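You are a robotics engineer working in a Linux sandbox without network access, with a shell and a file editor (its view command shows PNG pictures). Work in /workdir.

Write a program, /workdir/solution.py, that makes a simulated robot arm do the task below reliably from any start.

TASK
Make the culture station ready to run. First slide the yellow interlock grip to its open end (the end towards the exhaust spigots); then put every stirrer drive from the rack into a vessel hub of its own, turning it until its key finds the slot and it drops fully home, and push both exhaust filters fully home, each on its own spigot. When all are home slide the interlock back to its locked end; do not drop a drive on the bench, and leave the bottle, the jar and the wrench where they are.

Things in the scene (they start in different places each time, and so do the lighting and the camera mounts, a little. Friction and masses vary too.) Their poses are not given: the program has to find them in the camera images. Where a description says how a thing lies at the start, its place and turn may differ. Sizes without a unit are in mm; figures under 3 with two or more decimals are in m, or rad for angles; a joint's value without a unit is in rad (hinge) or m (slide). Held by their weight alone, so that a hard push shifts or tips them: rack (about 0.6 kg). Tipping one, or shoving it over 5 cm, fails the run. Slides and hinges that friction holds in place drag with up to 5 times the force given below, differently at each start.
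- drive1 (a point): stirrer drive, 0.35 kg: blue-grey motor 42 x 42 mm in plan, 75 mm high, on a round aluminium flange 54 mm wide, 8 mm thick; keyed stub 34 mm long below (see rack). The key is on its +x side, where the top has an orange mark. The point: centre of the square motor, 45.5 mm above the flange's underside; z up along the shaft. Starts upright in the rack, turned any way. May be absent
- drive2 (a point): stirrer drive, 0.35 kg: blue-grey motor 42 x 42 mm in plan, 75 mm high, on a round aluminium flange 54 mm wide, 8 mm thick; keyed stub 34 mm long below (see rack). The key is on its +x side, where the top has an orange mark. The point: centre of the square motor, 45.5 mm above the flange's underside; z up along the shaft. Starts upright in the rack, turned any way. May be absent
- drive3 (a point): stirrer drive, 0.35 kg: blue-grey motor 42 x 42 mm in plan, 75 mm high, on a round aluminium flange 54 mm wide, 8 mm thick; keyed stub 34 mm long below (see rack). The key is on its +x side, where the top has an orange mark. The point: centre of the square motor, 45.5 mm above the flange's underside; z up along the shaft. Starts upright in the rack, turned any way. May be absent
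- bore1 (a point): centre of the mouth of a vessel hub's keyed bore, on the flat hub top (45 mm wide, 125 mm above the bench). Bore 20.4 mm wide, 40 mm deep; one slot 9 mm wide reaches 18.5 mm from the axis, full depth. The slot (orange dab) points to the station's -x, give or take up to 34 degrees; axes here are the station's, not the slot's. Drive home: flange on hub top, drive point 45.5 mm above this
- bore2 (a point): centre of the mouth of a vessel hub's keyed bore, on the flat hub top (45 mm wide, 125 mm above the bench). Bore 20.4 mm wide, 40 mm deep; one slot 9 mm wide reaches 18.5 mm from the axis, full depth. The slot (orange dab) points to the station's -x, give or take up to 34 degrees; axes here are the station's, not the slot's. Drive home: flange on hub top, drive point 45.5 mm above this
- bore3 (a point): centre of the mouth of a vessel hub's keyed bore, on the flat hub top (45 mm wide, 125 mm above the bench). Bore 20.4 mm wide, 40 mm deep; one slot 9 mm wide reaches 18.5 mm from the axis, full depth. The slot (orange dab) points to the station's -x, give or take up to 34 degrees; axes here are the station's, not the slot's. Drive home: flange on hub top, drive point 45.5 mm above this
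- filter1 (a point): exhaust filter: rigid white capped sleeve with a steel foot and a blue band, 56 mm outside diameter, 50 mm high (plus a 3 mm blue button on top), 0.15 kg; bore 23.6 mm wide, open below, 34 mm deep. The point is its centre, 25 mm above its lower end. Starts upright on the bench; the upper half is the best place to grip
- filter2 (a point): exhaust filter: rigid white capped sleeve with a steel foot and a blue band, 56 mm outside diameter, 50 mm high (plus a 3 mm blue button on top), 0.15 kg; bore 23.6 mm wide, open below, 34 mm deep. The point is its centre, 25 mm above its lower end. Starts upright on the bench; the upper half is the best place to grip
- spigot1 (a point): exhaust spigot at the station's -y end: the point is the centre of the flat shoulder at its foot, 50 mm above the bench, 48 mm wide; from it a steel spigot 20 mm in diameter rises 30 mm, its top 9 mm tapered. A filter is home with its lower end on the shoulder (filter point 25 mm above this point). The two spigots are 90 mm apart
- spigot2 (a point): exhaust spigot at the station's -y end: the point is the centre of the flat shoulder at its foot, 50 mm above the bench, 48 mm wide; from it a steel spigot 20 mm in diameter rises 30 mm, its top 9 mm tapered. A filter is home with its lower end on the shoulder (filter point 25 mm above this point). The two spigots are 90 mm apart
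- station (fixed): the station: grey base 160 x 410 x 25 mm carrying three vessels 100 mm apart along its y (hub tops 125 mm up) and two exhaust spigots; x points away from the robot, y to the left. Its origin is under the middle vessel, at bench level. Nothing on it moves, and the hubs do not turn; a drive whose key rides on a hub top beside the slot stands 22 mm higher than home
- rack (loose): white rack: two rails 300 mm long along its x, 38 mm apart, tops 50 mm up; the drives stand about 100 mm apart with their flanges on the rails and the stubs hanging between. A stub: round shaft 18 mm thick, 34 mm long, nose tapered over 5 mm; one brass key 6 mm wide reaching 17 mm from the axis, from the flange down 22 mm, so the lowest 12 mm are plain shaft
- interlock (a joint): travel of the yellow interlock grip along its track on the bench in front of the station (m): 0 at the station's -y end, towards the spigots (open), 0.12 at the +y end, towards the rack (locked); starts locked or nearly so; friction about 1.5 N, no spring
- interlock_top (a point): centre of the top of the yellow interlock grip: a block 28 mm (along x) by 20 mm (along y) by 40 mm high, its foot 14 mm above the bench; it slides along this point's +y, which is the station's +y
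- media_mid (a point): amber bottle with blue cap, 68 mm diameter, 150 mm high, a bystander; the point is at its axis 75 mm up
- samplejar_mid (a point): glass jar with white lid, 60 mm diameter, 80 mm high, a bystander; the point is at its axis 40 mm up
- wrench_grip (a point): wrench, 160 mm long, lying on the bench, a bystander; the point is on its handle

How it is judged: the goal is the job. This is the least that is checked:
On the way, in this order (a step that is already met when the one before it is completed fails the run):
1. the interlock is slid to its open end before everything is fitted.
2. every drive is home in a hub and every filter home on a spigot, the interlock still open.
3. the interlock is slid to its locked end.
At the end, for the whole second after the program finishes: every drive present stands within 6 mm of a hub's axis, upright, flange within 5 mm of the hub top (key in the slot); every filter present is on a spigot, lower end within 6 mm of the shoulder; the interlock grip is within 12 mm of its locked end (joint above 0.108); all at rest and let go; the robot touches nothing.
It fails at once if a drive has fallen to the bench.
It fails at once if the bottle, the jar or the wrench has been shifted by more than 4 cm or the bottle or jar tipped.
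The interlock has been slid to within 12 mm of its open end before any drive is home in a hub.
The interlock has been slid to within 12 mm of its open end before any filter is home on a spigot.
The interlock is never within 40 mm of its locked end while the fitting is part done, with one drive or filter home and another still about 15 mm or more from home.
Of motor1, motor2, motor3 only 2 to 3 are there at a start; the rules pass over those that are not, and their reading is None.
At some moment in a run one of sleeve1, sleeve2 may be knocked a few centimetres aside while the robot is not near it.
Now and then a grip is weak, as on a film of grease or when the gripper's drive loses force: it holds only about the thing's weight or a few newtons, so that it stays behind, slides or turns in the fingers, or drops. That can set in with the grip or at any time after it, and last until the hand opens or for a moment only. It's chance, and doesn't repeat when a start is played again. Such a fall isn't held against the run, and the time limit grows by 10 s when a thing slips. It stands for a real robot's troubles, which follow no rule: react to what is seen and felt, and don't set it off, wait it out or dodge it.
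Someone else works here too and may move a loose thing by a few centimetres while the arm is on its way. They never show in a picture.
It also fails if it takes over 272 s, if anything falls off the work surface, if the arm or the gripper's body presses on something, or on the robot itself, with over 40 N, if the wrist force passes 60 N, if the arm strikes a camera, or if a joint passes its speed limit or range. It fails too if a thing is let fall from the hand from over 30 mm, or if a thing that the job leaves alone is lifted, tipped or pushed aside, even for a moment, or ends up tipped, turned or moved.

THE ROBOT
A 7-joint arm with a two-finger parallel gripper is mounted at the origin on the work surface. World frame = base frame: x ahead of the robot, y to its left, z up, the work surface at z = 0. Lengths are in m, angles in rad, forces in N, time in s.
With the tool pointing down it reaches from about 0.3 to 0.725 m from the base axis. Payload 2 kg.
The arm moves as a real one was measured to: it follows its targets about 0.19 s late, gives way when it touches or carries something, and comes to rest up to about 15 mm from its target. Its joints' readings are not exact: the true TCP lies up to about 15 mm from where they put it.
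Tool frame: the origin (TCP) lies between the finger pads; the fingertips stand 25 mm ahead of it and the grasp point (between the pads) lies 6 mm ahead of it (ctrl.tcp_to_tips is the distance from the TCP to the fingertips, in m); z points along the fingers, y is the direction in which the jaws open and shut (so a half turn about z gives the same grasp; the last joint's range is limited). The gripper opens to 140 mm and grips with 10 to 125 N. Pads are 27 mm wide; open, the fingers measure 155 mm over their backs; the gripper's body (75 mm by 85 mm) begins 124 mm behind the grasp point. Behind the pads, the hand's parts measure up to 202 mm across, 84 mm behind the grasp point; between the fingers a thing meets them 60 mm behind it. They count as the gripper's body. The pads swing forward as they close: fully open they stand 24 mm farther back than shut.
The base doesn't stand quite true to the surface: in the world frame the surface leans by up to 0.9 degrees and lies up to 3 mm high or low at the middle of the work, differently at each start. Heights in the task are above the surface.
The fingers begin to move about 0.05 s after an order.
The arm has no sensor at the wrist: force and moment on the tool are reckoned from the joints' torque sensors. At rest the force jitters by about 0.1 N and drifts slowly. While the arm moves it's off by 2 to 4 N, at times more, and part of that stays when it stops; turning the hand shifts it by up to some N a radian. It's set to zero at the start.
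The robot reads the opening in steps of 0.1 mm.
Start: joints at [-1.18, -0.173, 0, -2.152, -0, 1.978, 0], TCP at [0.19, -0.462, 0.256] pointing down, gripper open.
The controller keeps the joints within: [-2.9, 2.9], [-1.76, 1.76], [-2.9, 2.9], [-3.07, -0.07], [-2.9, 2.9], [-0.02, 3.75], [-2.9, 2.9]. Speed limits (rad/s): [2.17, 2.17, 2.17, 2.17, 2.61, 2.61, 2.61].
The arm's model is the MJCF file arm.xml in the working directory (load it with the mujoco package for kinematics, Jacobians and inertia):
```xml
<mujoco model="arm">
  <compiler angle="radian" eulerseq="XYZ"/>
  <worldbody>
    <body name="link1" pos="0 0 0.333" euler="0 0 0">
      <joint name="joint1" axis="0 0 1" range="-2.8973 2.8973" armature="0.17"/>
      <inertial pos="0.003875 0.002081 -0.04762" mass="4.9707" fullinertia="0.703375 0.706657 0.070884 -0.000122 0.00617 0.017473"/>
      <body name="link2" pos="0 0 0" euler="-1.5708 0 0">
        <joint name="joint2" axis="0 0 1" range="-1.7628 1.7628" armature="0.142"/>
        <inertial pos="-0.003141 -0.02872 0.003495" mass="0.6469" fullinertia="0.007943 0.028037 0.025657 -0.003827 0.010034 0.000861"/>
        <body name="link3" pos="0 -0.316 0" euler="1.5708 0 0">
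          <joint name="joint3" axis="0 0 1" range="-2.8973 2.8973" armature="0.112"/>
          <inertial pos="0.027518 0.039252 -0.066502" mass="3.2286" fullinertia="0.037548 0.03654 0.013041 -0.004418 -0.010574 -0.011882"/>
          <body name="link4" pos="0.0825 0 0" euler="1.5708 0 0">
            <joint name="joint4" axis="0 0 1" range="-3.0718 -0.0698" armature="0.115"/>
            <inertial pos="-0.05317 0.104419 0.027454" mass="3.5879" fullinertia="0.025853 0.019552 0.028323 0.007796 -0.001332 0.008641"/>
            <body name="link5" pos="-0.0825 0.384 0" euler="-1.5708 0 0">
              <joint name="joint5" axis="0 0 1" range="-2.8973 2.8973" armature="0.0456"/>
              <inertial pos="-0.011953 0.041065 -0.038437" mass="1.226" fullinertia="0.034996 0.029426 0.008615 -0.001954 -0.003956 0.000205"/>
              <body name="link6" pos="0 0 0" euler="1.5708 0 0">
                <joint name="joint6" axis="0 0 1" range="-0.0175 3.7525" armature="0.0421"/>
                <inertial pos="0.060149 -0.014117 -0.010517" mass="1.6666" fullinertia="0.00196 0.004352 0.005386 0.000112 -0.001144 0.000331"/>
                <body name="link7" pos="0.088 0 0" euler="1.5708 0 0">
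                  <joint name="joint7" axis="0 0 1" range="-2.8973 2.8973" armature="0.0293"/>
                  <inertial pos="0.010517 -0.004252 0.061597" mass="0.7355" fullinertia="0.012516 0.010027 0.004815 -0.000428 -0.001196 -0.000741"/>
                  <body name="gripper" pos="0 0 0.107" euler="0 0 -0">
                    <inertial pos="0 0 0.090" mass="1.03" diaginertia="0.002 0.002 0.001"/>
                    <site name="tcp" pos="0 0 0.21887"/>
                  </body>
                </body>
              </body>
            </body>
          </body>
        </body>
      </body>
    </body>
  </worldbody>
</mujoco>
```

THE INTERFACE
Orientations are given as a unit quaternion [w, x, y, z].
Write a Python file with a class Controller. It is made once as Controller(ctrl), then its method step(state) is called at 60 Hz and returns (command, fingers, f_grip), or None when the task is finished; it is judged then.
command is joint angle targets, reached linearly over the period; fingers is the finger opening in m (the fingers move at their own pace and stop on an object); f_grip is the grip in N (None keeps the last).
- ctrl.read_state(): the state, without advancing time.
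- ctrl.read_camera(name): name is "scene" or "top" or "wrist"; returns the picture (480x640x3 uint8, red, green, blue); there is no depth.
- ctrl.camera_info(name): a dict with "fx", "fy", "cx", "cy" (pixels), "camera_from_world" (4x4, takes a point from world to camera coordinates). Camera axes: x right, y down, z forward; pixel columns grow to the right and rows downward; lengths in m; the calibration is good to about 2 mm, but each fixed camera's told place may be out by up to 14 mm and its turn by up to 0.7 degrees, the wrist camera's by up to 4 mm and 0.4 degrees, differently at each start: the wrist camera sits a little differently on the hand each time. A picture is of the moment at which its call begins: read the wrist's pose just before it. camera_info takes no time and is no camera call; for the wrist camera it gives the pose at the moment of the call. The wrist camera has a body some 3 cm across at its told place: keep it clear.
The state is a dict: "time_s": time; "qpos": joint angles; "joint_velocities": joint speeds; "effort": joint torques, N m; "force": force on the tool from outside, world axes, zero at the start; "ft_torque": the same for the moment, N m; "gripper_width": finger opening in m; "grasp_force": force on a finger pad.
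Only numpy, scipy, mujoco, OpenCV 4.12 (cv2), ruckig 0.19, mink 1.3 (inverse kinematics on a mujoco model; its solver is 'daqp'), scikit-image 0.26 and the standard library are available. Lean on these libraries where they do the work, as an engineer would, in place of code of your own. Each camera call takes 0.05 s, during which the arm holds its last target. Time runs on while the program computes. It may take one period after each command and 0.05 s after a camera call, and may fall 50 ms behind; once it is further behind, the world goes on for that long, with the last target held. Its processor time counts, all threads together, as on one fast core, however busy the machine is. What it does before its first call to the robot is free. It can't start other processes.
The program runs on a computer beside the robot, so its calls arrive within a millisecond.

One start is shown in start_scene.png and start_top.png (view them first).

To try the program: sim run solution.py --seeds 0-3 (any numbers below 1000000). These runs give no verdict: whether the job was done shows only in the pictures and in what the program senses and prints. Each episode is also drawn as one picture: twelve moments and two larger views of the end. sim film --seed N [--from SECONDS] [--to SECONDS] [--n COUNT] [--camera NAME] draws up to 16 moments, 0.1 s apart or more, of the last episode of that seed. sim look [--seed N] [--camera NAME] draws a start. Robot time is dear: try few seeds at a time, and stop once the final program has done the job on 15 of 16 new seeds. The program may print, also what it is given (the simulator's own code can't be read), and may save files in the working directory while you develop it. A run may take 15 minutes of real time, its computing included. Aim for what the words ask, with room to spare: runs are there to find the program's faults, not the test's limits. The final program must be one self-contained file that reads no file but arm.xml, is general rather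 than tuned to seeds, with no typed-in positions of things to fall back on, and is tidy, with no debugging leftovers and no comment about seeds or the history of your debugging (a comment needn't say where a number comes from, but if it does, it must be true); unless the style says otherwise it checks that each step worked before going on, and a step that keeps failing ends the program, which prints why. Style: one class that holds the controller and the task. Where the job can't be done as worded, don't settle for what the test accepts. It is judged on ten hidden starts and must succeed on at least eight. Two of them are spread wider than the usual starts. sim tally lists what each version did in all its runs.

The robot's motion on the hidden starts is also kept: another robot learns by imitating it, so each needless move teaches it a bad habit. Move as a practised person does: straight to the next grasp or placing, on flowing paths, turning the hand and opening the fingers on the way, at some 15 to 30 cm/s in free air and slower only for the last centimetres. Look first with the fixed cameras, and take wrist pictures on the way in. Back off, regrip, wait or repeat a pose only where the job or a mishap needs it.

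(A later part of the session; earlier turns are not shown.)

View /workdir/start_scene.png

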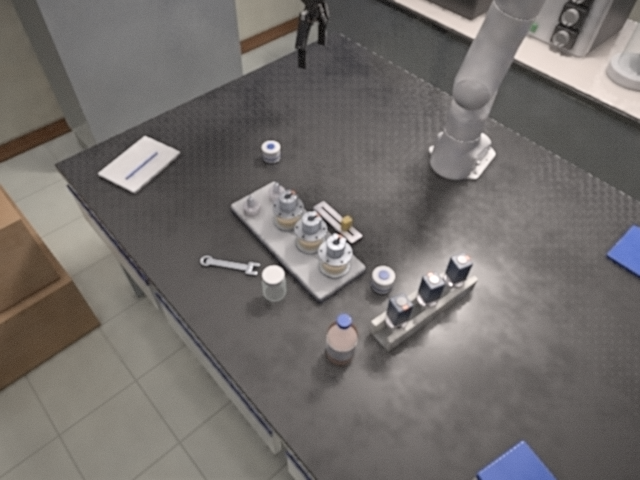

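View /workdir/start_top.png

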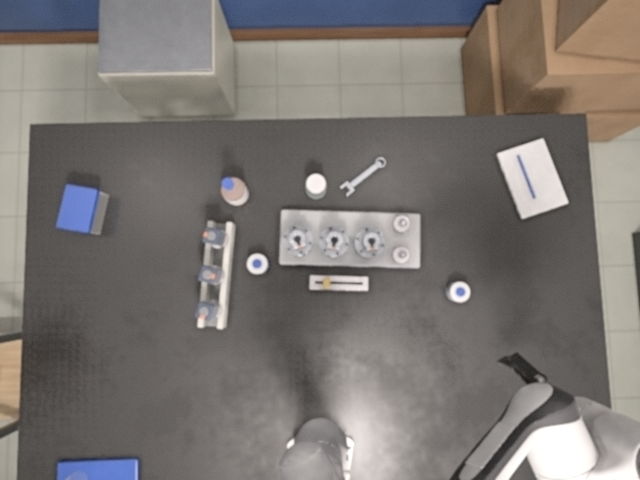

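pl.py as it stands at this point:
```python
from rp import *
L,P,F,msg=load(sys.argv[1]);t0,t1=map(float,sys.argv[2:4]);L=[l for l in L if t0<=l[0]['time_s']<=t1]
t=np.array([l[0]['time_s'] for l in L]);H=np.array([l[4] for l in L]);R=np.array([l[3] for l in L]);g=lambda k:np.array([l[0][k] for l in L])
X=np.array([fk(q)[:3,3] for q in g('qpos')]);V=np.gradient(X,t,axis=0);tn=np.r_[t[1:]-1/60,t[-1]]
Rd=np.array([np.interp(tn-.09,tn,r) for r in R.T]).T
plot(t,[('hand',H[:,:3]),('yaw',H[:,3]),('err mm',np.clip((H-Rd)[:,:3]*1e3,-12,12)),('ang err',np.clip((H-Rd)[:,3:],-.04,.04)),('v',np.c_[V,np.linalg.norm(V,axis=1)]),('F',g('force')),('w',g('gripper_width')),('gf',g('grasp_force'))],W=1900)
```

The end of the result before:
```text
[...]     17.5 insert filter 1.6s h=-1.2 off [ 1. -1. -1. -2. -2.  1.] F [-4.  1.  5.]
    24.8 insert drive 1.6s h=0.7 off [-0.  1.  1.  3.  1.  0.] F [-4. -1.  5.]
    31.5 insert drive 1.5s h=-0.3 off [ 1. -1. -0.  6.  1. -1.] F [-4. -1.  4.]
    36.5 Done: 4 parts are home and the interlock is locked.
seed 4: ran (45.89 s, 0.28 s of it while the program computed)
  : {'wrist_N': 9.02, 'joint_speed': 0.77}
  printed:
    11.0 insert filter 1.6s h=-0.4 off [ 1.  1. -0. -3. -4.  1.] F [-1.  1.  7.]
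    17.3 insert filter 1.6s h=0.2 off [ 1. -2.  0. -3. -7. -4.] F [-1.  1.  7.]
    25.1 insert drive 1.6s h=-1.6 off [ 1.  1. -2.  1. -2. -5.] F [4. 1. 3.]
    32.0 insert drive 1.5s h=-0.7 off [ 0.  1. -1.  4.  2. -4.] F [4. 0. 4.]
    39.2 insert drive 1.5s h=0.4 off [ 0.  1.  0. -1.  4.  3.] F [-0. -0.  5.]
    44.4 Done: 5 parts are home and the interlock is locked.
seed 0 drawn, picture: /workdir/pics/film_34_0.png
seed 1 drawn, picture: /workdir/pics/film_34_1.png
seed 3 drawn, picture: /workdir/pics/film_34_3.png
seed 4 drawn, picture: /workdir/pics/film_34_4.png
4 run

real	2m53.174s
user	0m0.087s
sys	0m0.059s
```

```bash
cd /workdir; export OMP_NUM_THREADS=1 OPENBLAS_NUM_THREADS=1; python rp.py 0 17.3 20.5; python pl.py 1 0 21; python rs.py 0 1 3 4 | grep -v "'slots', '', '0.0[15]";python rp.py 0 17.3 20.5 >/dev/null
```

View /workdir/pics/a.png

View /workdir/pics/b.png

View /workdir/pics/film_34_3.png

```text
17.48 35ms [('slots', 40, 1)] hand [ -28. -196.  108.  925.    6.   -3.] part [ -137.8   332.9    50.  -2256.2]
17.99 30ms [('slots', 104, 1)] hand [ -46. -138.  196.  921.    9.   -1.] part [ -137.8   332.9    50.  -2256.2]
18.51 34ms [('slots', 158, 1)] hand [-71.  -3. 198. 911.   6.  -4.] part [ -137.8   332.9    50.  -2256.2]
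19.04 39ms [('slots', 138, 1)] hand [-97. 138. 197. 902.   5.  -2.] part [ -137.8   332.9    50.  -2256.2]
19.57 35ms [('slots', 63, 1)] hand [-121.  280.  197.  892.   -1.   -2.] part [ -137.8   332.9    50.  -2256.2]
20.11 28ms [('slots', 24, 1)] hand [-134.  320.  186.  801.    1.   -1.] grip [-0.0797]
('held', 'drive', '0.0820', 0) 518 ('outward mm', array([-0.64, -0.22, -0.05]), 'str', array([ 9., 22.]))
('held', 'drive', '0.0845', 0) 195 ('outward mm', array([-0.05,  0.05,  0.24]), 'str', array([22., 35.]))
('held', 'drive', '0.0860', 0) 882 ('outward mm', array([0.  , 0.05, 0.16]), 'str', array([21., 39.]))
('held', 'drive', 'ok', 0) 49 1.0
('held', 'filter', '0.0495', 0) 505 ('outward mm', array([-0.35, -0.06,  0.12]), 'str', array([13., 49.]))
('held', 'filter', '0.0525', 0) 1008 ('outward mm', array([-0.18, -0.06,  0.12]), 'str', array([19., 31.]))
('held', 'filter', 'ok', 0) 42 1.0
('part', 'drive', '0.0820', 0) 421 ('outward mm', array([-0.9 , -0.12,  0.15]), 'str', array([19., 42.]))
('part', 'drive', '0.0845', 0) 189 ('outward mm', array([-0.27,  0.  ,  0.31]), 'str', array([26., 35.]))
('part', 'drive', '0.0860', 0) 432 ('outward mm', array([-0.07,  0.07,  0.16]), 'str', array([30., 46.]))
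('part', 'drive', 'ok', 0) 25 1.0
('part', 'filter', '0.0495', 0) 456 ('outward mm', array([-0.  ,  0.14,  0.27]), 'str', array([ 77., 104.]))
('part', 'filter', '0.0525', 0) 590 ('outward mm', array([-0.27, -0.08,  0.08]), 'str', array([27., 37.]))
('part', 'filter', 'ok', 0) 25 1.0
('slots', '', '0.0235', (-1, 0)) 245 ('outward mm', array([-0.37,  0.  ,  0.12]), 'str', array([ 64., 103.]))
('slots', '', '0.0235', (0, -1)) 616 ('outward mm', array([-0.18,  0.07,  0.22]), 'str', array([71., 98.]))
('slots', '', '0.0235', (0, 1)) 897 ('outward mm', array([-0.24, -0.09,  0.12]), 'str', array([61., 90.]))
('slots', '', '0.0235', (1, 0)) 275 ('outward mm', array([-0.14,  0.  ,  0.22]), 'str', array([58., 76.]))
('slots', '', '0.0880', 0) 3979 ('outward mm', array([-0.12,  0.19,  0.67]), 'str', array([26., 46.]))
('slots', '', '0.1250', 0) 2645 ('outward mm', array([0.05, 0.3 , 0.57]), 'str', array([40., 70.]))
('slots', '', '0.1253', 0) 1382 ('outward mm', array([-0.15,  0.12,  0.41]), 'str', array([28., 33.]))
('slots', '', 'ok', 0) 174 1.0
```

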